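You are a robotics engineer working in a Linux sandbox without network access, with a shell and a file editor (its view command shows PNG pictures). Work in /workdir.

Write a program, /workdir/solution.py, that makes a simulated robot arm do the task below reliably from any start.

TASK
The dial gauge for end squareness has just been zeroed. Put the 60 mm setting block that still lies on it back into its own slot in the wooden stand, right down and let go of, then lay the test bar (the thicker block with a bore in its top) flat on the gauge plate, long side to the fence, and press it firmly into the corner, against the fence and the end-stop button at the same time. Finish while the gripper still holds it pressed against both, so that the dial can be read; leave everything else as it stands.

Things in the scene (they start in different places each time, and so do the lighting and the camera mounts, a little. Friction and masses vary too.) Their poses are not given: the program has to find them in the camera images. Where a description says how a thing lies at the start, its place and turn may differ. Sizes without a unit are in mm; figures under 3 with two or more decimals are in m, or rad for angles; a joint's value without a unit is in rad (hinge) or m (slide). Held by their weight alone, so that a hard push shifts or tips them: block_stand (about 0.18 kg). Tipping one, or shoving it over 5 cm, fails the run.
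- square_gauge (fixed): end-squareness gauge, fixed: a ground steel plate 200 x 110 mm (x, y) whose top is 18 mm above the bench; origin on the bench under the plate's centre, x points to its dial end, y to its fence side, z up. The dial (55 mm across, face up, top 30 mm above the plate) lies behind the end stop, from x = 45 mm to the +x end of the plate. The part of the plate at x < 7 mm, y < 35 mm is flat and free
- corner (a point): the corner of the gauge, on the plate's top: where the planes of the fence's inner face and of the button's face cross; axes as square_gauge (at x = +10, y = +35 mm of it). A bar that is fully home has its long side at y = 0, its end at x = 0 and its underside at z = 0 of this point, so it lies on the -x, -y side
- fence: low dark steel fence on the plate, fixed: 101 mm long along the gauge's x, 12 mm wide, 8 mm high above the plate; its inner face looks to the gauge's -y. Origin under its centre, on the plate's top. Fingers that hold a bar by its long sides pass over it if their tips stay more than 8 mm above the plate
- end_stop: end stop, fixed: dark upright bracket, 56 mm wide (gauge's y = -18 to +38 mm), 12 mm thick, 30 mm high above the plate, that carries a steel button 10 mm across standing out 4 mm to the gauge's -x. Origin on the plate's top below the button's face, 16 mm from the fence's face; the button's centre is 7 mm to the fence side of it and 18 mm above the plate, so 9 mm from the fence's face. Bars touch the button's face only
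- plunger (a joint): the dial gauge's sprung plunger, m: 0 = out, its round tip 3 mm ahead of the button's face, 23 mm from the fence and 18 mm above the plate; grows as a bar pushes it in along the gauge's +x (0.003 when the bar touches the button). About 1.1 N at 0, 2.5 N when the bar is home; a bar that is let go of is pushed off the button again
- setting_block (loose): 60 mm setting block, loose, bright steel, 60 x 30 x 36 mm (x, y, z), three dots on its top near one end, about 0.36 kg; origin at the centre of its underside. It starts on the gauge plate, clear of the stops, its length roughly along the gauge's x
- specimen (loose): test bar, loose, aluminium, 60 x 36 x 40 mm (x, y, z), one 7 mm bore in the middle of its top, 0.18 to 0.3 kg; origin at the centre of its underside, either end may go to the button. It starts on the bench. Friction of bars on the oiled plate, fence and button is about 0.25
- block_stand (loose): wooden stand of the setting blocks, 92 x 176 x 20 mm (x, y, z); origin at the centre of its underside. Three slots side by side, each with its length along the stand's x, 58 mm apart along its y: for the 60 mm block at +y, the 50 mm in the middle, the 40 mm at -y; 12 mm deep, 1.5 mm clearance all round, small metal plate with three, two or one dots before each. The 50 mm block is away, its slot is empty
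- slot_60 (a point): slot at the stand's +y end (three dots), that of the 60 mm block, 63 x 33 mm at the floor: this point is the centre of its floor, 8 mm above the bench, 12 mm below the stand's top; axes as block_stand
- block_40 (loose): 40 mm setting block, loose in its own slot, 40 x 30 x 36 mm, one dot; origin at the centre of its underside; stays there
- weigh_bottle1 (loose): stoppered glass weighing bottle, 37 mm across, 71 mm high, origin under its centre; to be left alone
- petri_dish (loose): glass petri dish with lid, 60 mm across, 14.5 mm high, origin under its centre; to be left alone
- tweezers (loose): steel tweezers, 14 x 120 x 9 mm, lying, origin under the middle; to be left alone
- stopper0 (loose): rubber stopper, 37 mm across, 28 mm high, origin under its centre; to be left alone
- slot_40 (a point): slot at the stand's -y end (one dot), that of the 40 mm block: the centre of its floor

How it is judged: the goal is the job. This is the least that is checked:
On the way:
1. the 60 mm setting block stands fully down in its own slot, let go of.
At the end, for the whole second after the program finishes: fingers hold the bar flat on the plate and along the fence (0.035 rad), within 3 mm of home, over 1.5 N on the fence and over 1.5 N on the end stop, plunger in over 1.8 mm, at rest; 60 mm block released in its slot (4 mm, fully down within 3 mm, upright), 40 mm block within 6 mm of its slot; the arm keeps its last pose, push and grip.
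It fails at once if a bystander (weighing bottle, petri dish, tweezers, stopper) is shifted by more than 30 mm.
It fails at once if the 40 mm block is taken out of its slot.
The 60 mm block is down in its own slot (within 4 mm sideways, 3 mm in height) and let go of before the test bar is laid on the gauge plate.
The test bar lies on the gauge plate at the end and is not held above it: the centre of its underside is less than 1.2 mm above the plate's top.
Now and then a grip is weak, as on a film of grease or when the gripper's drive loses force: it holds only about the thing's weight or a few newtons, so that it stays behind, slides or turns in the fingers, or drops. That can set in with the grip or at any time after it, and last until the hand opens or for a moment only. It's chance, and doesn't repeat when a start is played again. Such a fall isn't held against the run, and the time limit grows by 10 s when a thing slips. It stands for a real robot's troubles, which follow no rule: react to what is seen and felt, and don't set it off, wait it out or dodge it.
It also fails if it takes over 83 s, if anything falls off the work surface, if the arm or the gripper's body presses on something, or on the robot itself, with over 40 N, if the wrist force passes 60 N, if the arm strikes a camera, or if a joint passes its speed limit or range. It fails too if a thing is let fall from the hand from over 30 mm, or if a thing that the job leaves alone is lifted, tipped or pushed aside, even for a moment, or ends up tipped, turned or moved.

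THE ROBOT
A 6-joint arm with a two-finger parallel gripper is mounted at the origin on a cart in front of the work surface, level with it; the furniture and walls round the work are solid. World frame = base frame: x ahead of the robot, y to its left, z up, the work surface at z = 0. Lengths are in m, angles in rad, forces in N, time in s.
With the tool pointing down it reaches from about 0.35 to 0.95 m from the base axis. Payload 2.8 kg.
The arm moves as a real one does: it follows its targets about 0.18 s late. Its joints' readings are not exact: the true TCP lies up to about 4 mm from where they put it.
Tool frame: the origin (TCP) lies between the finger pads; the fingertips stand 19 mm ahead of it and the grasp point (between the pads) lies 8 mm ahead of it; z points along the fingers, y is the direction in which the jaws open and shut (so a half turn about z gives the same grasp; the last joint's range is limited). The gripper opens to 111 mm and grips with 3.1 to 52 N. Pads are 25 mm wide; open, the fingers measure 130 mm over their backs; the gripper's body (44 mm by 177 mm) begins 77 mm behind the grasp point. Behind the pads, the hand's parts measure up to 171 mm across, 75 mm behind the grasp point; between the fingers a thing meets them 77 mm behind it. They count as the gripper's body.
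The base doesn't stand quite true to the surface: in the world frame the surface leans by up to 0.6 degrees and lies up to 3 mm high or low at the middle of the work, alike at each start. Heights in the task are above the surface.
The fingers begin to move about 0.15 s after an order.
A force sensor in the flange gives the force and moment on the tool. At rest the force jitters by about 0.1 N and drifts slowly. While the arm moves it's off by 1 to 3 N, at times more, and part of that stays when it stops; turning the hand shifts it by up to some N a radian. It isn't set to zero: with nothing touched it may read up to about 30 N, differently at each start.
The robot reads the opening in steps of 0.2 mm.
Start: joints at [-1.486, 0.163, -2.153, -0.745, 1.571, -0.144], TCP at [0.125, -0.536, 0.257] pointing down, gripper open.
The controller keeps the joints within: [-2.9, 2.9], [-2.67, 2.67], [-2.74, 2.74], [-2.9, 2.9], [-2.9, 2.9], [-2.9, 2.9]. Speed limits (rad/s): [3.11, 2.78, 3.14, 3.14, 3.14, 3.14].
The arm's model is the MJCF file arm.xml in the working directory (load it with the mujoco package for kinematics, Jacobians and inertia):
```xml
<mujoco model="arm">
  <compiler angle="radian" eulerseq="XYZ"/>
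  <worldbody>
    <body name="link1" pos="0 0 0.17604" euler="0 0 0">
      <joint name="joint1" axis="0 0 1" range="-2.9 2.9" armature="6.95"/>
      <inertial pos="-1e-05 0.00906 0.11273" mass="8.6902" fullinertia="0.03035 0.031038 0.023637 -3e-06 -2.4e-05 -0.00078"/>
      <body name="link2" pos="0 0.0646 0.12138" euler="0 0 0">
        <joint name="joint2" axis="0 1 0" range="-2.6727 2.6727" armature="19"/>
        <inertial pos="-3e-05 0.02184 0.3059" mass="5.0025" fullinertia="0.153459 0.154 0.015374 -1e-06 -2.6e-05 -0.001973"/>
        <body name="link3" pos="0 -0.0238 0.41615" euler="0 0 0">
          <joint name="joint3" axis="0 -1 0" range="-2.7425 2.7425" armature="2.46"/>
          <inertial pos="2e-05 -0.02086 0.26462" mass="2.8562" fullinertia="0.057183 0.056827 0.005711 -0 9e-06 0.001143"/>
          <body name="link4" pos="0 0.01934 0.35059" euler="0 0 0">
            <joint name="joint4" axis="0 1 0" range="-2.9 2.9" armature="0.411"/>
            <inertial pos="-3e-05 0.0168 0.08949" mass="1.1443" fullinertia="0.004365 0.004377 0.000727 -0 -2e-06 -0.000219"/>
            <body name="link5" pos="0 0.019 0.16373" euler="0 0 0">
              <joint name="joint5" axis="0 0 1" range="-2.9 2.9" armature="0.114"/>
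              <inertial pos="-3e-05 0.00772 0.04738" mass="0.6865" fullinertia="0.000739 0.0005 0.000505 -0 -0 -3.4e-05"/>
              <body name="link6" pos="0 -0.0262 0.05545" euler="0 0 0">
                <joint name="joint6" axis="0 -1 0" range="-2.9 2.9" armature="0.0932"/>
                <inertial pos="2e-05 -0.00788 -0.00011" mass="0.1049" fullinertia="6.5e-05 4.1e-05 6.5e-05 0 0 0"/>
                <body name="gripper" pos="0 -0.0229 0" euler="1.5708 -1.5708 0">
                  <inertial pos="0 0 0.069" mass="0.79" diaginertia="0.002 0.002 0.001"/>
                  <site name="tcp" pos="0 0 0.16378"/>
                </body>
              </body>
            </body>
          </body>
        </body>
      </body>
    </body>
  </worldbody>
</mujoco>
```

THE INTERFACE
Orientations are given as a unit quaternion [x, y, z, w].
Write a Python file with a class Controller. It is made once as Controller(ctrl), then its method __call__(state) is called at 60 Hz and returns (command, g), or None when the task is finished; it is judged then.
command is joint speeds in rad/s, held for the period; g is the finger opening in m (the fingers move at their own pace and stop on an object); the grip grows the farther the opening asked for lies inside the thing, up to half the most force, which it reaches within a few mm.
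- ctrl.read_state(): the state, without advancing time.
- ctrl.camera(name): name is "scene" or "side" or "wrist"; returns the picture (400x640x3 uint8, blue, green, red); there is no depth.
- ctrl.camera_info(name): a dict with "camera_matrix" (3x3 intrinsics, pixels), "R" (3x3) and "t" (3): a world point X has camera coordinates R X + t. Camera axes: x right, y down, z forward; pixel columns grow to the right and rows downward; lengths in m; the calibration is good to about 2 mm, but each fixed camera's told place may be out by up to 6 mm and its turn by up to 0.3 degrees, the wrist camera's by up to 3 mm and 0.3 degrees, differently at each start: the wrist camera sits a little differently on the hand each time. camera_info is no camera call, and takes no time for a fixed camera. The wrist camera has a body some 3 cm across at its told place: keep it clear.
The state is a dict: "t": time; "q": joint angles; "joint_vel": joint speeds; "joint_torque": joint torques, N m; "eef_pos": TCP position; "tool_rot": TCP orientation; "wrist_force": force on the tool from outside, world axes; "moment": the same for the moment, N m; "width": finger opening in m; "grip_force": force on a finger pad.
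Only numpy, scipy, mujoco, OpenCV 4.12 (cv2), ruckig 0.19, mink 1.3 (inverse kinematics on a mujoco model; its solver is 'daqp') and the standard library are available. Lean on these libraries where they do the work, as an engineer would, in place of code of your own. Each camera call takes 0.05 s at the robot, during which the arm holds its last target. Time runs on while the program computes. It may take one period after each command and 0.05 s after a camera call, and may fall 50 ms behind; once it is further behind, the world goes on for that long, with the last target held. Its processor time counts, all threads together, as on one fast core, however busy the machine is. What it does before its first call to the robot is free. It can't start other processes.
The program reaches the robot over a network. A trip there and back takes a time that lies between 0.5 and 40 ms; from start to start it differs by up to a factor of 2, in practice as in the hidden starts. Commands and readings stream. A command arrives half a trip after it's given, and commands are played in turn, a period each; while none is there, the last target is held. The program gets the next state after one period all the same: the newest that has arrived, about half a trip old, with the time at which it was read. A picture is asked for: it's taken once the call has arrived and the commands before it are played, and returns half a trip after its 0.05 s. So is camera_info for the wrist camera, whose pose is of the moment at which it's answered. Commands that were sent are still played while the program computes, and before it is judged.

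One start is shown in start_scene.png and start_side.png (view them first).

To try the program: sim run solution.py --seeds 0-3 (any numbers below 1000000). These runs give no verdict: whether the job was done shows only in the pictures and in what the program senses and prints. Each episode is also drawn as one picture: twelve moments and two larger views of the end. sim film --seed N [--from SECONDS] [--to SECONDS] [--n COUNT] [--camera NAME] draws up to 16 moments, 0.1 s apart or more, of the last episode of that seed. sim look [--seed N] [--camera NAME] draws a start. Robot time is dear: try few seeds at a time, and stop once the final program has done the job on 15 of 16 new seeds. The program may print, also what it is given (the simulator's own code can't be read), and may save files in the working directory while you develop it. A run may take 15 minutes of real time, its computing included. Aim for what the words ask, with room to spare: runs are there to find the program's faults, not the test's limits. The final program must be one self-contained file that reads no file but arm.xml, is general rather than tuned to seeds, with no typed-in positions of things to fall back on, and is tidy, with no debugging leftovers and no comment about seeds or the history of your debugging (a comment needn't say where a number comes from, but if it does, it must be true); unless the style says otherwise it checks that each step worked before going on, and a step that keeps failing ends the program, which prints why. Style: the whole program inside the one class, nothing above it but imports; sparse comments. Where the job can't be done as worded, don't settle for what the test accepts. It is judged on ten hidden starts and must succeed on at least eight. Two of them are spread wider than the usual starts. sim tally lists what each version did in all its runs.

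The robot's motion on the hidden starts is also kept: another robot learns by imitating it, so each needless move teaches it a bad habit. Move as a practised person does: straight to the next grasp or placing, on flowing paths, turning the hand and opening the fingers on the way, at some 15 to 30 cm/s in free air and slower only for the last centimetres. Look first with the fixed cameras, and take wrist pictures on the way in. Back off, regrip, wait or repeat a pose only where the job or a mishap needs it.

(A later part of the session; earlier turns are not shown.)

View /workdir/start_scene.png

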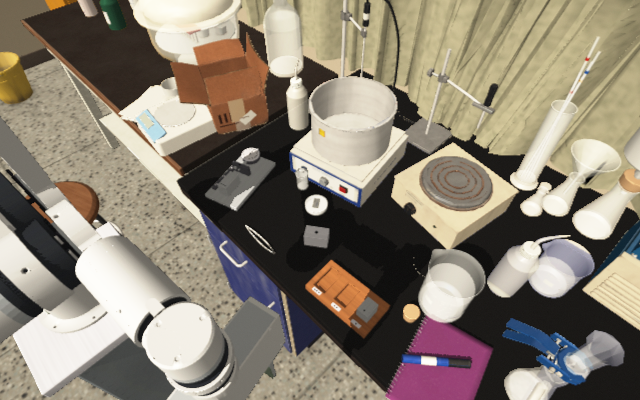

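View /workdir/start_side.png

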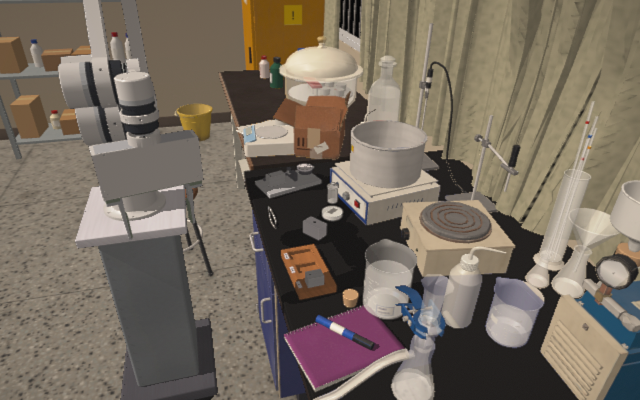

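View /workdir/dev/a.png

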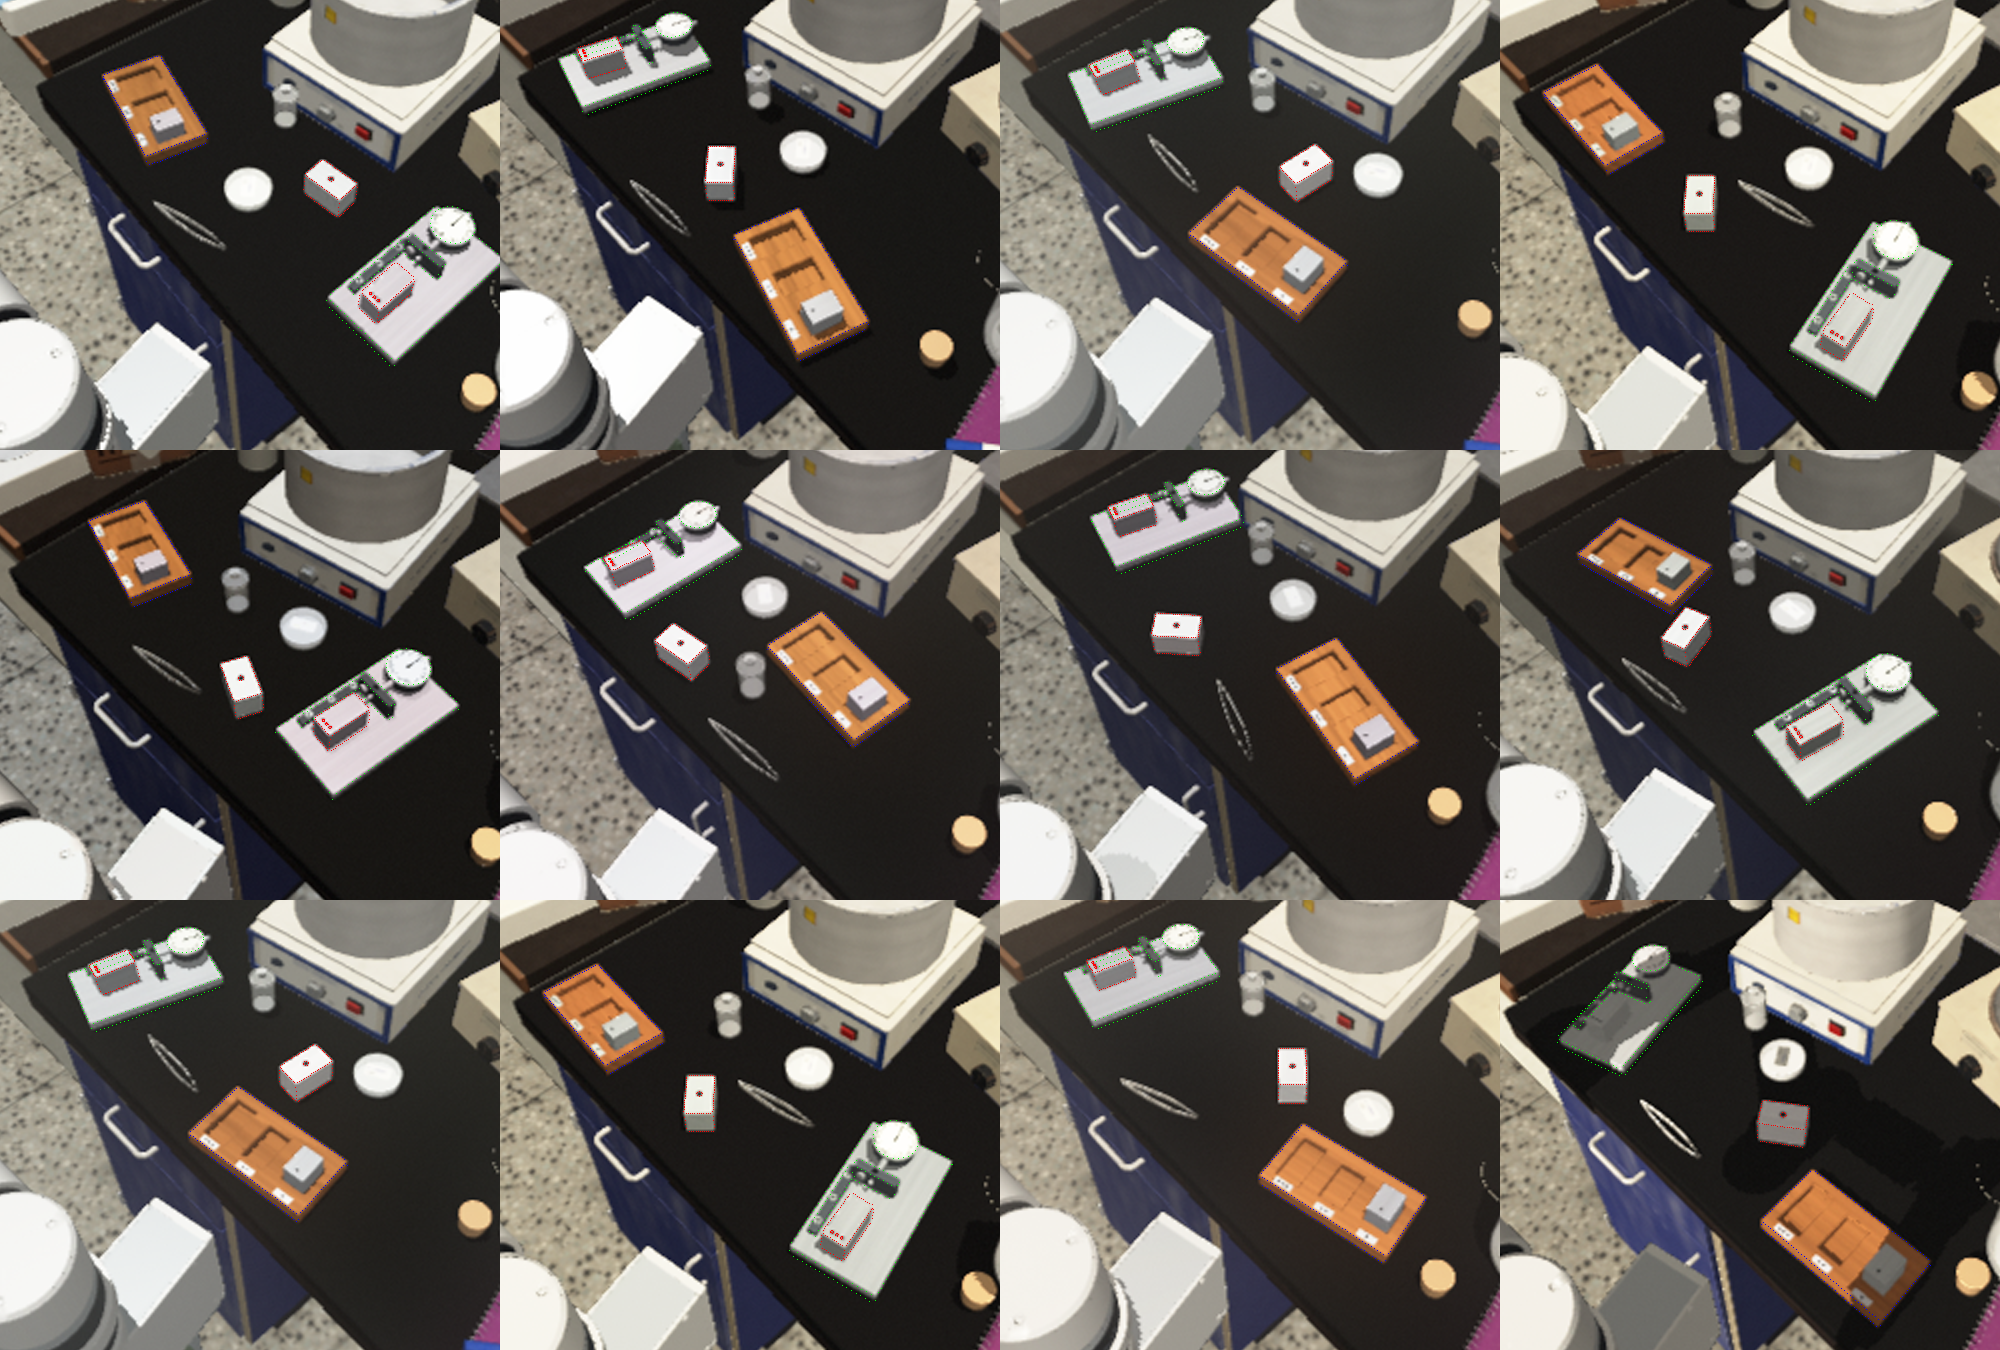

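```bash
cd /workdir; cat > dev/go.sh <<'E'
cd /workdir; cat solution.py dev/wrap.py > dev/logged.py; sim run dev/logged.py --seeds $1 | tee dev/last.out
E
bash dev/go.sh 0-1; for f in $(grep -o '/workdir/dev/runs/[0-9]*' dev/last.out); do cat $f.txt; done
```

```text
seed 0: ran (7.18 s, 0.39 s of it while the program computed)
  peaks (forces smoothed over 0.04 s; joint_speed as a share of its limit): {'wrist_N': 3.08, 'joint_speed': 0.29}
  printed:
    5.1 s: the setting block slipped out of the fingers
    Stopped: no recovery
    /workdir/dev/runs/22040741
seed 1: ran (23.52 s, 0.32 s of it while the program computed)
  peaks (forces smoothed over 0.04 s; joint_speed as a share of its limit): {'wrist_N': 21.13, 'joint_speed': 0.47}
  printed:
    Done: the block is in its slot and the bar is pressed home.
    /workdir/dev/runs/22050019
seed 0 drawn, picture: /workdir/pics/film_15_0.png
seed 1 drawn, picture: /workdir/pics/film_15_1.png
2 run
0.00 gauge [0.68, 0.54, 0.4, 0.37]
0.00 stand [0.89, 0.18, 0.17]
0.00 test bar [0.86, 0.49, 0.49, 0.46]
0.00 survey [493.9  27.1   0.    0.    0.  -17.4] [ 426.8 -316.1    0.     0.     0.     7.3] [ 539.2 -267.4   -0.    -0.     0.   174.3] [-40.    8.   18.   -0.    0.    3.4]
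3.43 refine gauge 0.78 [492.5  23.3  -0.7   0.4   0.3 -16.4] [-0.2 -4.1 -0.7  0.4  0.3  1. ]
3.43 refine setting block 0.48 [455.8  41.8  17.6   0.4   0.3 -12.3] [-0.6 -0.4 -0.  -0.   0.   0.6]
0.00 gauge [0.83, 0.49, 0.43, 0.41]
0.00 stand [0.91, 0.41, 0.27]
0.00 test bar [0.91, 0.56, 0.53, 0.52]
0.00 survey [ 505.1 -436.7   -0.    -0.     0.    15.5] [439.6  32.9   0.    0.    0.   -3.2] [ 444.8 -188.4    0.     0.    -0.    48.3] [-52.    8.   18.    0.    0.   -3.4]
2.24 refine gauge 0.76 [ 502.7 -433.5   -5.2    0.1    0.1   15.7] [-1.4  3.7 -5.2  0.1  0.1  0.2]
2.24 refine setting block 0.6 [ 448.1 -441.7   12.9    0.1    0.1   13.1] [-2.7 -1.2 -0.  -0.   0.   0.9]
6.29 refine setting block 0.73 [443.2  82.1  88.1   0.1   0.   -2.9] [-0.8  3.5 -0.3  0.   0.2 -0.3]
6.29 refine stand 0.85 [437.1  35.5   0.3   0.    0.1  -2.7] [-2.7  2.4  0.3  0.   0.1  0.5]
7.05 refine setting block 0.6 [444.2  92.1  33.6   0.1   0.2  -3. ] [-0.  -0.  -0.1 -0.   0.2  0. ]
7.05 refine stand 0.82 [436.9  35.4  -0.8   0.    0.3  -2.7] [-0.1 -0.1 -1.1  0.   0.1  0.1]
7.48 down [ 0.3  0.4 17.1] [ 0.   0.4 -0.4]
7.55 down [-0.4  0.4 16.2] [-0.2  0.4 -0.4]
7.62 down [-0.5  0.4 16.2] [-0.2  0.5 -0.4]
7.68 down [-0.2  0.4 16.4] [ 0.4  0.1 -0.1]
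7.75 down [-0.1  0.4 16. ] [0.6 0.1 0.5]
7.82 down [-0.4  0.4 14.7] [0.4 0.1 0.8]
7.88 down [-0.9  0.4 13. ] [ 0.2  0.4 -0.2]
7.95 down [-1.3  0.4 11.2] [ 0.4 -0.2 -0.1]
8.02 down [-1.8  0.4  9.6] [0.9 0.  0.2]
8.08 down [-2.1  0.4  8.1] [0.6 0.6 0. ]
8.15 down [-2.4  0.4  6.7] [0.9 0.4 0.3]
8.22 down [-2.7  0.4  5.4] [ 1.2  0.7 -0.3]
8.28 down [-3.   0.3  4. ] [ 0.2  0.6 -0.4]
8.35 down [-2.4  0.4  2.8] [-0.1 -0.  -0.2]
8.42 down [-1.8  0.4  1.7] [0.1 0.2 0.1]
8.48 down [-1.6  0.4  1. ] [ 0.2  0.5 -0.8]
8.55 down [-1.2  0.4  1. ] [-0.1  0.5 -0.2]
8.62 down [-0.7  0.4  1. ] [-0.2  0.6 -0.4]
8.68 down [-0.3  0.4  0.8] [-0.3  0.5 -0.2]
8.75 down [-0.2  0.4  0.4] [-0.   0.4 -0.4]
8.82 down [-0.3  0.4 -0.3] [ 0.   0.5 -0.3]
9.12 refine stand 0.82 [436.9  35.5  -0.4   0.    0.5  -2.3] [-0.   0.1  0.4  0.   0.2  0.4]
9.12 refine setting block 0.62 [440.5  93.7   6.    0.1   0.1  -2.6] [-0.  -0.  -0.4  0.   0.  -0. ]
9.12 in slot [ 1.2  0.4 -1.7]
11.06 refine test bar 0.87 [ 440.1 -188.2   -2.6    0.    -0.1   48.1] [-3.   3.7 -2.6  0.  -0.1 -0.2]
14.19 refine test bar 0.75 [ 471.5 -419.    91.2   -0.4    0.    17.8] [-0.1  1.9 -0.3  0.1  0.4 -0.5]
14.19 refine gauge 0.72 [ 502.7 -434.2   -6.     0.1    0.1   15.7] [-0.2 -0.7 -0.8  0.  -0.   0. ]
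15.29 press [-0.3 -1.   1.1] [-6.1 -3.3  4. ] [5.2 2.7 3.3]
15.39 press [-0.3 -0.2  0.2] [-5.9 -3.8  4.3] [4.1 1.6 2.4]
15.49 press [-0.3 -0.1 -0.4] [-5.6 -4.3  4.9] [2.9 0.8 1.5]
15.59 press [ 0.  -0.1  0. ] [-5.6 -4.4  4.2] [1.7 0.3 0.9]
15.69 press [ 0.4 -0.3  0.2] [-5.7 -4.   2.7] [ 0.8 -0.1  0.4]
15.79 press [ 0.3 -0.9 -0.6] [-4.2 -2.7  1.6] [ 0.3 -0.4  0.2]
15.89 press [ 3.1  0.3 -6.2] [-2.3 -1.8  1.5] [-0.1 -0.7  0.1]
15.99 press [ 3.7  0.8 -8.8] [-1.  -1.1  1.5] [-0.4 -1.   0.2]
16.09 press [ 4.4  1.1 -8.6] [-0.4 -0.7  1.5] [-0.6 -1.3  0.3]
16.19 press [ 5.2  1.4 -8.8] [-0.3 -0.6  1.5] [-0.8 -1.5  0.4]
16.29 press [ 6.3  1.8 -8.9] [-0.2 -0.6  1.5] [-1.  -1.8  0.5]
16.39 press [ 7.3  2.3 -9. ] [-0.2 -0.6  1.5] [-1.2 -2.   0.6]
16.49 press [ 8.3  2.6 -9.1] [-0.2 -0.6  1.5] [-1.3 -2.2  0.7]
16.59 press [ 8.9  2.9 -9.2] [-0.2 -0.5  1.5] [-1.4 -2.5  0.9]
16.69 press [ 9.6  3.1 -9.4] [-0.2 -0.5  1.5] [-1.5 -2.7  1. ]
16.79 press [10.3  3.3 -9.6] [-0.2 -0.5  1.6] [-1.5 -2.9  1.1]
16.89 press [10.9  3.5 -9.7] [-0.2 -0.5  1.6] [-1.6 -3.1  1.3]
16.99 press [11.4  3.6 -9.9] [-0.2 -0.5  1.6] [-1.6 -3.3  1.4]
17.09 press [ 12.1   3.7 -10.2] [-0.2 -0.5  1.5] [-1.6 -3.5  1.6]
17.19 press [ 12.3   3.5 -10.3] [-0.2 -0.5  1.5] [-1.6 -3.7  1.7]
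17.29 press [ 12.7   3.6 -10.4] [-0.2 -0.5  1.6] [-1.6 -3.9  1.9]
17.39 press [ 12.8   3.8 -10.4] [-0.2 -0.4  1.6] [-1.6 -4.1  2. ]
17.49 press [ 13.    3.7 -10.7] [-0.2 -0.4  1.6] [-1.5 -4.2  2.2]
17.59 press [ 13.4   3.7 -10.7] [-0.2 -0.4  1.6] [-1.5 -4.4  2.4]
17.69 press [ 13.6   3.8 -10.6] [-0.2 -0.4  1.6] [-1.5 -4.6  2.5]
17.79 press [ 13.5   3.8 -10.7] [-0.2 -0.4  1.6] [-1.4 -4.8  2.7]
17.89 press [ 13.9   3.8 -10.8] [-0.2 -0.4  1.6] [-1.4 -5.   2.9]
17.99 press [ 13.9   3.9 -10.7] [-0.2 -0.4  1.6] [-1.3 -5.2  3.1]
18.09 press [ 14.    3.9 -11.1] [-0.2 -0.4  1.6] [-1.3 -5.4  3.2]
18.19 press [ 14.2   4.1 -10.9] [-0.2 -0.4  1.6] [-1.2 -5.5  3.4]
18.29 press [10.   6.5 -5.8] [-0.2  0.   1.6] [-1.2 -5.7  3.6]
18.39 press [ 7.5 12.1  1.7] [-0.2  0.1  1.8] [-1.3 -5.7  2.8]
18.49 press [ 7.4 12.7  1.7] [-0.2  0.1  1.8] [-1.4 -5.6  1.8]
18.59 press [9.2 8.8 2.5] [-0.2  0.1  1.8] [-1.5 -5.6  1. ]
18.69 press [10.3  6.5  2.3] [-0.2  0.1  1.9] [-1.6 -5.7  0.5]
18.79 press [10.8  5.8  2.5] [-0.2  0.1  2. ] [-1.6 -5.8  0.1]
18.89 press [11.5  4.5  2.4] [-0.2  0.1  2.1] [-1.7 -5.9 -0.1]
18.99 press [11.6  4.2  2.3] [-0.2  0.1  2.1] [-1.7 -6.1 -0.3]
19.09 press [11.7  4.1  2.4] [-0.2  0.1  2.2] [-1.7 -6.3 -0.6]
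19.19 press [14.2  5.5  2.3] [-0.1  0.1  2.3] [-1.6 -6.4 -0.8]
19.29 press [14.4  6.1  2.9] [-0.1  0.2  2.3] [-1.6 -6.6 -1. ]
19.39 press [15.8  4.5 -1.2] [-0.1  0.1  2.2] [-1.5 -6.7 -1.2]
19.49 press [16.4  3.7 -3.7] [-0.2  0.1  2.1] [-1.4 -6.9 -1.3]
19.59 press [16.2  4.7 -3.6] [-0.2  0.2  2. ] [-1.2 -7.  -1.3]
19.69 press [15.1  6.3 -2.2] [-0.2  0.2  2.1] [-1.1 -7.2 -1.4]
19.79 press [13.6  7.9 -0.1] [-0.2  0.2  2.1] [-1.  -7.3 -1.5]
19.89 press [12.7  8.9  0.6] [-0.2  0.2  2.1] [-1.  -7.3 -1.6]
19.99 press [12.9  8.8 -0.1] [-0.2  0.2  2.1] [-1.  -7.4 -1.8]
20.09 press [13.7  8.1 -1.5] [-0.2  0.2  2.1] [-1.  -7.4 -1.9]
20.19 press [14.4  7.3 -2.8] [-0.2  0.2  2. ] [-0.9 -7.5 -2. ]
20.29 press [14.5  7.1 -3.4] [-0.2  0.2  2. ] [-0.8 -7.6 -2.1]
20.39 press [14.2  7.5 -3.3] [-0.2  0.3  2. ] [-0.7 -7.6 -2.1]
20.49 press [13.5  8.1 -2.8] [-0.2  0.3  2. ] [-0.7 -7.7 -2.2]
20.59 press [13.2  9.  -2.4] [-0.2  0.3  2. ] [-0.7 -7.7 -2.3]
20.69 press [13.   9.4 -2.4] [-0.2  0.3  2. ] [-0.6 -7.8 -2.3]
20.79 press [13.   9.2 -3. ] [-0.2  0.3  2. ] [-0.6 -7.8 -2.4]
20.89 press [13.3  9.2 -3.1] [-0.2  0.3  2. ] [-0.6 -7.8 -2.5]
20.99 press [13.2  9.1 -3.3] [-0.2  0.3  1.9] [-0.5 -7.8 -2.5]
21.09 press [13.3  9.1 -3.7] [-0.2  0.3  1.9] [-0.5 -7.9 -2.6]
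21.21 refine test bar 0.64 [ 478.5 -423.7   13.4   -0.5    0.5   15.5] [-0.3 -0.  -0.5  0.   0.1 -0. ]
21.21 refine gauge 0.74 [ 502.8 -434.2   -5.8    0.2    0.1   15.7] [ 0.1 -0.   0.2  0.1  0.  -0. ]
21.21 home [-0.7 -0.2  1.1] [-0.8  0.4 -0.2]
21.36 hold [13.   9.4 -3.5]
21.56 hold [12.9  9.5 -3.7]
21.76 hold [13.2  9.4 -3.7]
21.96 hold [13.   9.6 -3.5]
22.16 hold [12.9  9.4 -3.6]
```

```bash
cd /workdir; cat > dev/lg.py <<'E'
import pickle,sys,numpy as np
np.set_printoptions(precision=1,suppress=True,linewidth=220)
L=pickle.load(open(f'dev/runs/{sys.argv[1]}.pkl','rb'))['log'];a,b,k=float(sys.argv[2]),float(sys.argv[3]),int(sys.argv[4])
for i,(s,r,o,*_) in enumerate(L):
    if a<=s['t']<=b and i%k==0: print('%.2f'%s['t'],r[:3]*1000,s['eef_pos']*1000,s['wrist_force']-L[0][0]['wrist_force'],(s['moment']-L[0][0]['moment'])*100,'w %.1f/%.1f g %.1f'%(s['width']*1000,o*1000,s['grip_force']))
E
python dev/lg.py 22040741 4.0 5.8 2; echo; python dev/lg.py 22050019 2.9 4.6 3
cat > dev/id.py <<'E'
import pickle,glob,numpy as np,mujoco
np.set_printoptions(precision=2,suppress=True,linewidth=220)
m=mujoco.MjModel.from_xml_path('arm.xml');D=mujoco.MjData(m)
L=pickle.load(open(sorted(glob.glob('dev/sv/*'))[0],'rb'))['log']
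for i in list(range(205,380,3)):
    s,p,qc=L[i];D.qpos[:]=s['q'];D.qvel[:]=0;mujoco.mj_forward(m,D)
    print('%.2f'%s['t'],(qc-s['q'])[:4]*1000,s['joint_vel'][:4]*1000,(s['joint_torque']-D.qfrc_bias)[:4])
E
python dev/id.py
```

View /workdir/pics/film_15_1.png

```text
4.02 [455.8  41.8  56.3] [460.6  45.1  77.8] [-5.4 -0.4  0.2] [-13.5  12.   -3.1] w 49.9/50.0 g 0.0
4.05 [455.8  41.8  55.2] [460.4  45.1  74.3] [-4.8 -1.5 -0.3] [-14.8  12.   -3.2] w 49.9/50.0 g 0.0
4.08 [455.8  41.8  54.7] [460.   45.1  70.8] [-4.5 -2.5 -0.1] [-15.8  10.8  -4.3] w 49.9/50.0 g 0.0
4.12 [455.8  41.8  54.6] [459.5  45.2  67.3] [-4.1 -2.8 -0.1] [-17.5   9.9  -4.1] w 49.9/50.0 g 0.0
4.15 [455.8  41.8  54.6] [458.9  45.2  64. ] [-4.9 -1.5 -0.4] [-13.9  11.3  -3.1] w 49.9/50.0 g 0.0
4.18 [455.8  41.8  54.6] [458.2  45.3  61. ] [-4.9 -2.5 -0.8] [-16.1  11.5  -3.8] w 49.9/50.0 g 0.0
4.22 [455.8  41.8  54.6] [457.6  45.2  58.5] [-4.1 -2.  -0. ] [-15.5   9.3  -4.1] w 49.9/50.0 g 0.0
4.25 [455.8  41.8  54.6] [457.1  45.   56.6] [-4.3 -2.2 -0.1] [-17.    9.7  -4.3] w 49.9/18.0 g 0.0
4.28 [455.8  41.8  54.6] [456.9  44.6  55.5] [-4.8 -1.8 -1.2] [-16.5  11.6  -4.8] w 49.9/18.0 g 0.0
4.32 [455.8  41.8  54.6] [457.   44.2  55.1] [-4.9 -1.4 -1.1] [-16.1  11.6  -3.7] w 49.9/18.0 g 0.0
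4.35 [455.8  41.8  54.6] [457.3  43.7  55.2] [-5.2 -2.3 -1.3] [-18.2  13.4  -3.8] w 49.9/18.0 g 0.0
4.38 [455.8  41.8  54.6] [457.6  43.4  55.5] [-5.6 -1.8 -0.7] [-17.8  11.7  -2.1] w 49.9/18.0 g 0.0
4.42 [455.8  41.8  54.6] [457.9  43.   55.7] [-5.3 -1.3 -0.6] [-17.   12.   -3.7] w 49.5/18.0 g 0.0
4.45 [455.8  41.8  54.6] [458.   42.7  55.9] [-4.8 -1.5 -0.8] [-17.7  10.8  -3.7] w 47.3/18.0 g 0.0
4.48 [455.8  41.8  54.6] [458.1  42.5  55.9] [-5.1 -1.4 -0.4] [-16.6  11.3  -3.7] w 44.2/18.0 g 0.0
4.52 [455.8  41.8  54.6] [458.2  42.3  56. ] [-5.1 -1.8 -0.4] [-17.6  11.4  -3.6] w 40.5/18.0 g 0.0
4.55 [455.8  41.8  54.6] [458.   42.1  56. ] [-4.7 -1.4 -0.1] [-16.6  10.4  -3.4] w 36.6/18.0 g 0.0
4.58 [455.8  41.8  54.6] [457.7  42.1  55.9] [-4.8 -1.7 -0.3] [-16.9  12.5  -4.7] w 32.6/18.0 g 0.0
4.62 [455.8  41.8  54.6] [457.4  42.   55.8] [-5.4 -2.6  1. ] [-22.8   5.8  -4.8] w 30.0/18.0 g 25.9
4.65 [455.8  41.8  54.7] [457.3  41.9  55.8] [-4.7 -1.2  0.5] [-1.7 -0.4 -3.2] w 30.0/18.0 g 25.9
4.68 [455.8  41.8  55.3] [457.3  41.9  55.8] [-5.  -1.3  1.3] [ 2.3 -5.9 -3.8] w 30.0/18.0 g 25.9
4.72 [455.8  41.8  56.7] [457.2  41.9  55.8] [-4.5 -0.9  1.3] [ 2.2 -7.4 -3.9] w 30.0/18.0 g 25.9
4.75 [455.8  41.8  58.9] [457.2  41.8  55.8] [-4.3 -1.3  2.4] [  2.5 -11.5  -4.7] w 30.0/18.0 g 25.9
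4.78 [455.8  41.8  62. ] [457.2  41.8  55.8] [-4.3 -1.   2.6] [  3.8 -15.8  -4.4] w 30.0/18.0 g 25.9
4.82 [455.8  41.8  66. ] [457.1  41.8  55.8] [-4.8 -2.3  1.3] [-19.   -2.3  -6. ] w 30.0/18.0 g 22.6
4.85 [455.8  41.8  70.9] [456.9  41.8  55.8] [-4.4 -2.  -0.8] [-7.3 -2.6 -5. ] w 30.0/18.0 g 17.6
4.88 [455.8  41.8  76.6] [456.6  41.8  56. ] [-4.  -1.7 -1.4] [-10.4  -7.5  -4.2] w 30.0/18.0 g 16.6
4.92 [455.8  41.8  83. ] [455.8  41.8  56.3] [-3.9 -1.3 -2. ] [-11.8  -0.7  -4.3] w 30.0/18.0 g 16.3
4.95 [455.7  41.8  89.6] [454.8  41.9  57.2] [-4.6 -1.3 -3.3] [-13.2   7.2  -4.7] w 30.0/18.0 g 16.3
4.98 [455.7  41.5  96.2] [454.1  41.9  59.4] [-4.3 -1.8 -2.7] [-9.2  7.3 -4.5] w 30.0/18.0 g 16.2
5.02 [455.6  40.8 102.5] [453.9  41.9  62.8] [-4.8 -2.1 -3. ] [-12.5  10.5  -3.2] w 29.8/18.0 g 16.2
5.05 [455.5  39.5 108.3] [453.9  41.9  67.2] [-5.2 -2.6 -2.9] [-26.8  12.6  -3.9] w 29.8/18.0 g 16.2
5.08 [455.2  37.3 113.3] [454.1  41.9  72.5] [-5.1 -0.9 -3.3] [-0.2  9.6 -4. ] w 29.1/18.0 g 15.9
5.12 [454.9  34.5 117.4] [454.6  41.8  78.7] [-5.9 -1.3 -1.4] [-12.1  10.9  -4.5] w 23.4/18.0 g 0.0
5.15 [454.8  31.  120.9] [455.1  41.5  85.3] [-7.2 -2.1 -1.5] [-15.1  11.8  -3.8] w 20.8/18.0 g 0.0
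5.18 [454.7  27.3 124.1] [455.5  40.9  92.1] [-5.4 -3.2 -1. ] [-15.2  12.4  -3.4] w 19.3/18.0 g 0.0
5.22 [454.7  23.4 127.1] [455.9  39.9  98.8] [-3.7 -2.3  0.4] [-13.9   8.9  -4.5] w 18.6/18.0 g 0.0
5.25 [454.7  19.6 129.6] [456.2  38.4 105.2] [-5.3 -3.6  0.4] [-15.9  12.1  -3.6] w 18.4/18.0 g 0.0
5.28 [454.6  16.2 131.4] [456.4  36.3 110.9] [-4.2 -1.8 -0.5] [-13.5  11.3  -3.7] w 18.2/18.0 g 0.0
5.32 [454.6  13.3 132.4] [456.3  33.8 115.8] [-4.6 -1.4 -1.5] [-14.9  10.9  -3.5] w 18.2/18.0 g 0.0
5.35 [454.6  11.2 132.7] [456.1  30.9 120. ] [-4.8 -1.2  1.4] [-14.7  11.5  -3.4] w 18.0/18.0 g 0.0
5.38 [454.6   9.8 132.8] [455.7  27.7 123.5] [-4.9 -0.8  0.3] [-14.1  11.6  -4. ] w 18.0/18.0 g 0.0
5.42 [454.5   9.2 132.8] [455.4  24.4 126.4] [-5.6 -1.4 -1. ] [-18.2  13.1  -4.1] w 18.0/18.0 g 0.0
5.45 [454.5   9.4 132.8] [455.1  21.1 128.7] [-5.4 -1.8  0.6] [-17.8  12.4  -3.8] w 18.0/18.0 g 0.0
5.48 [454.5  10.4 132.8] [454.8  18.1 130.4] [-5.1 -2.3 -0.1] [-19.   11.   -4.1] w 18.0/18.0 g 0.0
5.52 [454.5  12.1 132.8] [454.4  15.6 131.4] [-5.5 -3.   0.8] [-21.   10.1  -4.1] w 18.0/18.0 g 0.0
5.55 [454.4  14.4 132.8] [454.   13.5 131.8] [-4.9 -1.7  1. ] [-18.4  11.2  -3.4] w 18.0/18.0 g 0.0
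5.58 [454.4  17.1 132.8] [453.6  12.2 131.8] [-5.4 -2.2  0.1] [-20.4  11.4  -3.3] w 18.0/18.0 g 0.0
5.62 [454.4  19.8 132.8] [453.1  11.5 131.4] [-5.6 -1.8  0.2] [-20.4  12.8  -3.8] w 18.0/18.0 g 0.0
5.65 [454.4  22.6 132.8] [452.7  11.5 131. ] [-5.7 -1.1 -0.1] [-14.2  12.7  -3.5] w 18.0/18.0 g 0.0
5.68 [454.3  24.9 132.8] [452.4  11.5 130.7] [-4.7 -1.7  0. ] [-16.9  11.4  -4.6] w 18.0/18.0 g 0.0
5.72 [454.3  26.8 132.8] [452.2  11.8 130.5] [-4.9 -2.6 -0.8] [-21.3  12.7  -3.8] w 18.0/18.0 g 0.0
5.75 [454.3  28.  132.8] [452.4  12.8 130.5] [-4.7 -2.6 -0.1] [-19.   10.6  -4.8] w 18.0/18.0 g 0.0
5.78 [454.3  28.5 132.8] [452.7  14.5 130.6] [-4.8 -2.8  0. ] [-19.   10.3  -4.3] w 18.0/18.0 g 0.0

2.94 [ 448.1 -441.7   50.8] [ 449.9 -441.4   68.3] [-0.2  4.8  0.7] [-2.3  4.2 -6.1] w 49.9/50.0 g 0.0
2.99 [ 448.1 -441.7   50. ] [ 449.7 -441.1   63.3] [ 0.3  4.4 -0.1] [-3.5  4.4 -6.8] w 49.9/50.0 g 0.0
3.04 [ 448.1 -441.7   49.9] [ 449.4 -440.6   58.3] [ 0.9  4.5 -0.4] [-3.4  3.5 -5.7] w 49.9/50.0 g 0.0
3.09 [ 448.1 -441.7   49.9] [ 448.9 -440.1   54. ] [ 0.3  5.2 -1.4] [-3.3  6.4 -7.4] w 49.9/50.0 g 0.0
3.14 [ 448.1 -441.7   49.9] [ 448.6 -439.7   50.9] [ 1.   5.3 -0.4] [-2.9  4.  -5.6] w 49.9/18.0 g 0.0
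3.19 [ 448.1 -441.7   49.9] [ 448.5 -439.5   49.3] [ 1.   4.6 -0.8] [-3.6  4.2 -6.7] w 49.9/18.0 g 0.0
3.24 [ 448.1 -441.7   49.9] [ 448.6 -439.6   49.1] [ 0.9  5.  -0.2] [-3.4  5.8 -6.7] w 49.9/18.0 g 0.0
3.29 [ 448.1 -441.7   49.9] [ 448.8 -439.9   49.4] [ 1.2  5.1 -0.1] [-2.5  5.  -7.4] w 49.5/18.0 g 0.0
3.34 [ 448.1 -441.7   49.9] [ 448.7 -440.1   49.5] [ 0.4  5.  -0.1] [-3.5  5.4 -6.6] w 45.8/18.0 g 0.0
3.39 [ 448.1 -441.7   49.9] [ 448.5 -440.4   49.6] [0.5 4.7 0.2] [-2.9  3.9 -6.2] w 40.5/18.0 g 0.0
3.44 [ 448.1 -441.7   49.9] [ 448.2 -440.8   49.7] [0.8 4.3 0.8] [-18.4  -2.2  -7.4] w 34.6/18.0 g 0.5
3.49 [ 448.1 -441.7   49.9] [ 448.  -441.    49.7] [0.9 5.7 1.6] [16.2  2.2 -7.6] w 30.0/18.0 g 26.0
3.54 [ 448.1 -441.7   50.3] [ 448.  -441.1   49.7] [1.5 5.9 0.8] [17.6 -5.9 -7.6] w 30.0/18.0 g 26.0
3.59 [ 448.1 -441.7   52. ] [ 447.9 -441.1   49.7] [1.8 6.1 1.1] [17.2 -6.6 -6.3] w 30.0/18.0 g 26.0
3.64 [ 448.1 -441.7   55.7] [ 447.9 -441.2   49.7] [2.1 6.1 1.1] [16.3 -6.6 -7. ] w 30.0/18.0 g 26.0
3.69 [ 448.1 -441.7   61.3] [ 447.9 -441.2   49.7] [1.7 5.8 1.2] [16.7 -5.8 -6.5] w 30.0/18.0 g 26.0
3.74 [ 448.1 -441.7   69. ] [ 447.9 -441.2   49.8] [ 1.6  5.5 -3.1] [-2.4  0.2 -5.9] w 30.0/18.0 g 26.0
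3.79 [ 448.1 -441.7   78.3] [ 447.9 -441.4   50.8] [ 1.3  5.2 -4. ] [-9.3  1.4 -5.3] w 30.0/18.0 g 26.0
3.84 [ 448.1 -441.5   88.2] [ 447.6 -441.1   53.1] [ 0.4  5.3 -5.2] [-1.2  7.2 -6.4] w 30.0/18.0 g 26.0
3.89 [ 448.  -440.7   98.1] [ 447.5 -441.    58.1] [ 0.2  4.8 -4.9] [ 0.9  6.9 -6.1] w 30.0/18.0 g 26.0
3.94 [ 447.9 -438.3  107.2] [ 448.  -441.6   66.1] [-0.1  4.4 -6.5] [-2.2  5.4 -6.6] w 30.0/18.0 g 26.0
3.99 [ 447.7 -434.3  114.6] [ 448.6 -442.4   76. ] [-0.6  4.9 -4.6] [-3.   6.2 -7.5] w 30.0/18.0 g 26.0
4.04 [ 447.6 -428.4  119.9] [ 449.1 -443.1   86.7] [ 0.9  5.8 -4.2] [-2.3  6.6 -5.4] w 30.0/18.0 g 26.0
4.09 [ 447.5 -420.8  123.3] [ 449.4 -443.5   97.6] [ 1.6  4.2 -4. ] [-8.6  2.2 -6.8] w 30.0/18.0 g 26.0
4.14 [ 447.4 -411.5  124.7] [ 448.8 -442.7  107.3] [ 1.6  5.4 -2.4] [-7.4  0.9 -5.3] w 30.0/18.0 g 26.0
4.19 [ 447.3 -400.4  125. ] [ 447.7 -440.3  115.4] [ 0.2  2.7 -3. ] [-14.    9.1  -8.3] w 30.0/18.0 g 26.0
4.24 [ 447.2 -387.7  125. ] [ 446.9 -435.6  121.4] [ 0.7  3.5 -2.9] [-13.5  10.1  -6.9] w 30.0/18.0 g 26.0
4.29 [ 447.1 -374.   125. ] [ 446.6 -428.6  125.4] [ 1.2  3.6 -1.5] [-17.5   2.8  -6.1] w 30.0/18.0 g 26.0
4.34 [ 447. -360.  125.] [ 445.8 -418.8  126.4] [ 1.1  3.2 -2.1] [-15.9   3.5  -6.6] w 30.0/18.0 g 26.0
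4.39 [ 446.9 -346.   125. ] [ 444.9 -407.1  125.9] [ 0.5  3.6 -2.2] [-6.3 10.  -7.7] w 30.0/18.0 g 26.0
4.44 [ 446.8 -332.   125. ] [ 444.8 -394.8  125.7] [ 0.9  3.5 -2.7] [-6.9  6.  -7.4] w 30.0/18.0 g 26.0
4.49 [ 446.7 -318.   125. ] [ 444.8 -381.7  125.5] [ 1.2  5.2 -2.9] [-5.   5.3 -7.3] w 30.0/18.0 g 26.0
4.54 [ 446.5 -304.   125. ] [ 444.9 -368.2  125.4] [ 1.9  4.4 -2.7] [-3.1  5.6 -7.1] w 30.0/18.0 g 26.0
4.59 [ 446.4 -290.   125. ] [ 445.  -354.4  125.4] [ 0.8  3.6 -2.8] [-3.4  5.5 -7.2] w 30.0/18.0 g 26.0
3.87 [ 2.72  0.53 -0.13  2.97] [47.49  4.1   4.95 -0.06] [10.24 21.67 10.67 -0.84]
3.92 [ 1.11  0.41 -0.33  2.97] [19.32  0.97  2.2   0.72] [12.05 21.97 10.71 -0.43]
3.97 [ 0.55  0.39 -0.45  2.98] [ 5.53 -0.82  2.51  2.14] [13.44 22.26 10.72 -0.02]
4.02 [ 0.46  0.39 -0.52  2.98] [-0.09 -0.17  1.97  1.56] [14.21 22.26 10.68  0.39]
4.07 [ 0.46  0.39 -0.56  2.98] [0.3  0.56 0.96 0.53] [14.13 22.23 10.71  0.81]
4.12 [ 0.46  0.38 -0.59  2.97] [-0.08  0.14 -0.27 -1.55] [14.17 22.27 10.7   1.17]
4.17 [ 0.46  0.4  -0.6   2.96] [-0.36  0.1   0.6   0.12] [14.35 22.25 10.74  1.56]
4.30 [ 0.45  1.32 -0.82  1.84] [ 0.15  0.2  -0.16  0.03] [14.97 22.27 10.73  2.59]
4.35 [ 0.45  5.37 -1.76 -3.13] [ 0.74  0.16 -0.85 -0.43] [15.24 22.52 10.72  2.95]
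4.40 [  0.46  14.93  -3.89 -14.85] [ 0.01 -0.89  0.05 -0.51] [15.51 26.26 10.44  2.93]
4.45 [  0.45  31.66  -7.49 -35.48] [ 0.51 17.72 -0.07  2.38] [15.81 34.05  9.14  1.5 ]
4.50 [  0.45  54.44 -12.25 -64.83] [-0.1  61.57 -0.34  0.47] [16.1  46.73  5.89 -3.13]
4.55 [  0.45  79.93 -17.4  -96.98] [  -0.72  142.1     1.71 -191.99] [16.38 62.62 -0.21 -6.55]
4.60 [   0.45  103.98  -22.32 -120.69] [   0.03  257.67    0.76 -387.59] [16.51 74.85 -8.77 -5.4 ]
4.65 [   0.45  122.96  -26.15 -137.81] [   0.43  383.58  -28.94 -492.53] [ 16.54  79.29 -14.87  -5.21]
4.78 [  0.46  91.   -20.02 -99.37] [  -1.25  616.98  -83.81 -631.66] [ 16.51  36.5  -10.58  -4.31]
4.83 [   0.46   90.51  -18.35 -103.28] [  -0.59  536.35  -61.9  -438.76] [ 16.5  -16.08  -9.53  -3.94]
4.88 [   0.46   88.56  -16.8  -105.94] [   0.85  425.68  -47.16 -417.04] [16.5   2.98 -9.69 -5.96]
4.92 [  0.46  81.86 -15.16 -97.05] [  -0.42  397.69  -39.29 -496.8 ] [ 16.5   32.38 -10.18  -5.53]
4.97 [  0.46  68.13 -13.6  -78.61] [  -0.    413.62  -31.92 -493.28] [ 16.49  36.84 -10.52  -4.6 ]
5.03 [  0.46  49.47 -12.2  -57.7 ] [   0.23  406.83  -25.97 -418.44] [ 16.49  20.47 -10.42  -4.21]
5.08 [  0.46  30.54 -11.05 -39.51] [  -0.01  347.99  -20.14 -313.68] [ 16.52  -0.04 -10.12  -4.13]
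5.12 [  0.47  15.45  -9.98 -26.03] [  -0.01  249.43  -28.19 -230.23] [ 16.74 -14.08 -11.13  -4.33]
5.17 [  0.46   5.77  -8.31 -16.41] [   0.87  138.57  -36.57 -154.92] [ 17.04 -14.9  -10.43  -4.26]
5.22 [  0.46   1.27  -6.53 -10.2 ] [ -0.24  46.2  -33.91 -97.58] [17.32 -5.04 -9.94 -4.26]
5.28 [ 0.45  0.41 -5.09 -6.26] [  0.46  -1.67 -23.7  -67.06] [17.62  6.23 -9.95 -4.19]
5.33 [ 0.46  0.41 -4.08 -3.64] [ -0.51  -0.09 -18.09 -39.11] [ 17.91   5.02 -10.32  -3.99]
5.38 [ 0.45  0.41 -3.32 -2.22] [ -0.1   -0.45 -13.18 -22.05] [ 18.19   4.22 -10.35  -4.1 ]
5.42 [ 0.46  0.42 -2.7  -1.4 ] [ -0.21  -0.19 -10.46 -13.73] [ 18.47   3.78 -10.33  -4.12]
5.47 [ 0.41  0.41 -2.21 -0.84] [ 7.09 -0.55 -8.17 -9.46] [ 17.02   3.52 -10.33  -4.13]
5.60 [-0.67  0.29 -1.44  0.03] [ 3.87  0.23 -3.88 -4.4 ] [ 14.05   3.32 -10.34  -4.14]
5.65 [-0.74 -1.61 -1.18  2.13] [-0.45  0.07 -3.52 -2.2 ] [ 14.23   3.31 -10.35  -4.16]
5.70 [-0.74 -7.89 -0.83  8.7 ] [-0.03  0.22 -2.33 -0.99] [ 13.83   2.44 -10.35  -4.1 ]
5.75 [ -0.75 -21.12  -0.22  22.46] [ 0.29  0.26 -1.01  0.95] [ 13.35  -4.74 -10.34  -3.53]
5.80 [ -0.74 -42.58   0.94  45.04] [ 0.27 -0.83 -1.45  0.23] [ 12.88 -28.26 -10.27  -1.06]
5.85 [ -0.74 -70.19   2.93  75.63] [ -0.34 -55.38   0.17   7.21] [ 12.44 -57.73  -9.63   4.91]
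5.90 [ -0.73 -97.86   5.95 105.26] [   0.17 -174.14   -0.14  262.52] [ 11.96 -80.2   -8.01   6.2 ]
5.95 [  -0.74 -120.34   10.05  126.64] [  -0.   -324.96    0.51  411.4 ] [ 11.8  -87.04  -4.92   5.04]
6.00 [  -0.74 -134.55   14.92  142.78] [  -0.02 -465.83    0.63  503.86] [ 11.79 -82.57  -0.17   5.45]
6.05 [  -0.74 -138.98   20.08  150.84] [  -0.2  -578.02   -0.75  603.94] [ 11.78 -71.6    6.62   5.69]
6.10 [  -0.74 -133.03   24.84  148.31] [  -0.27 -648.71    9.97  678.82] [ 11.8  -55.65  13.79   5.55]
6.15 [  -0.75 -117.17   26.41  134.69] [  -0.83 -672.61   67.17  697.25] [ 11.8  -36.91  13.34   5.16]
6.20 [ -0.75 -93.96  24.5  112.61] [   0.29 -643.34   91.92  660.4 ] [ 11.84 -16.73  11.44   5.  ]
6.25 [ -0.75 -67.74  20.84  86.61] [  -0.28 -567.43   90.94  580.31] [11.81  2.54 10.19  4.67]
6.30 [ -0.75 -43.16  16.89  61.72] [   0.25 -451.25   75.02  459.91] [11.8  16.82  9.52  4.39]
6.35 [ -0.76 -23.9   13.65  41.95] [   0.23 -318.13   54.76  331.79] [11.8  22.33  9.29  4.19]
6.40 [ -1.3  -11.34  11.09  27.92] [  -0.23 -189.02   47.43  235.87] [11.46 21.09 10.7   4.32]
6.45 [-3.67 -5.09  8.   17.69] [  0.99 -80.58  48.4  160.28] [10.91 10.92 10.48  4.1 ]
6.50 [-9.28 -3.76  4.21 10.6 ] [  0.   -12.86  39.89  98.69] [ 8.86 -3.85 10.12  4.06]
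6.55 [-19.17  -5.11  -0.07   5.43] [-0.19 -0.36 24.93 61.36] [  2.29 -10.76  10.11   3.95]
6.60 [-33.54  -7.08  -4.57   1.56] [-0.83 -0.03  9.23 28.31] [-13.16 -15.63   9.83   3.98]
6.65 [-51.65  -9.46  -9.03  -1.42] [-48.37   0.21   1.41  12.4 ] [-27.77 -23.65   8.26   3.97]
6.70 [-69.97 -11.87 -13.79  -3.82] [-147.01  -11.83    1.69    0.2 ] [-31.62 -30.53   3.28   3.83]
6.75 [-86.29 -13.26 -18.38  -5.9 ] [-243.1   -32.     -0.41   -0.07] [-30.44 -29.62  -4.26   3.  ]
6.80 [-99.91 -13.46 -22.33  -7.68] [-323.59  -44.29   -0.47    0.52] [-30.5  -27.02 -13.26   1.76]
6.85 [-109.96  -12.67  -23.96   -9.03] [-399.06  -52.89  -55.39   -0.34] [-30.39 -24.47 -13.72   0.38]
6.90 [-116.5   -11.2   -22.4    -9.98] [-462.42  -51.46  -81.77   -0.28] [-29.16 -22.45 -11.77  -1.01]
6.95 [-120.27   -9.33  -19.36  -10.49] [-506.94  -47.    -80.42   -0.1 ] [-27.19 -21.07 -10.64  -2.32]
7.00 [-122.1    -7.23  -15.83  -10.55] [-535.62  -39.51  -67.15   -1.79] [-25.34 -20.08 -10.27  -3.44]
```

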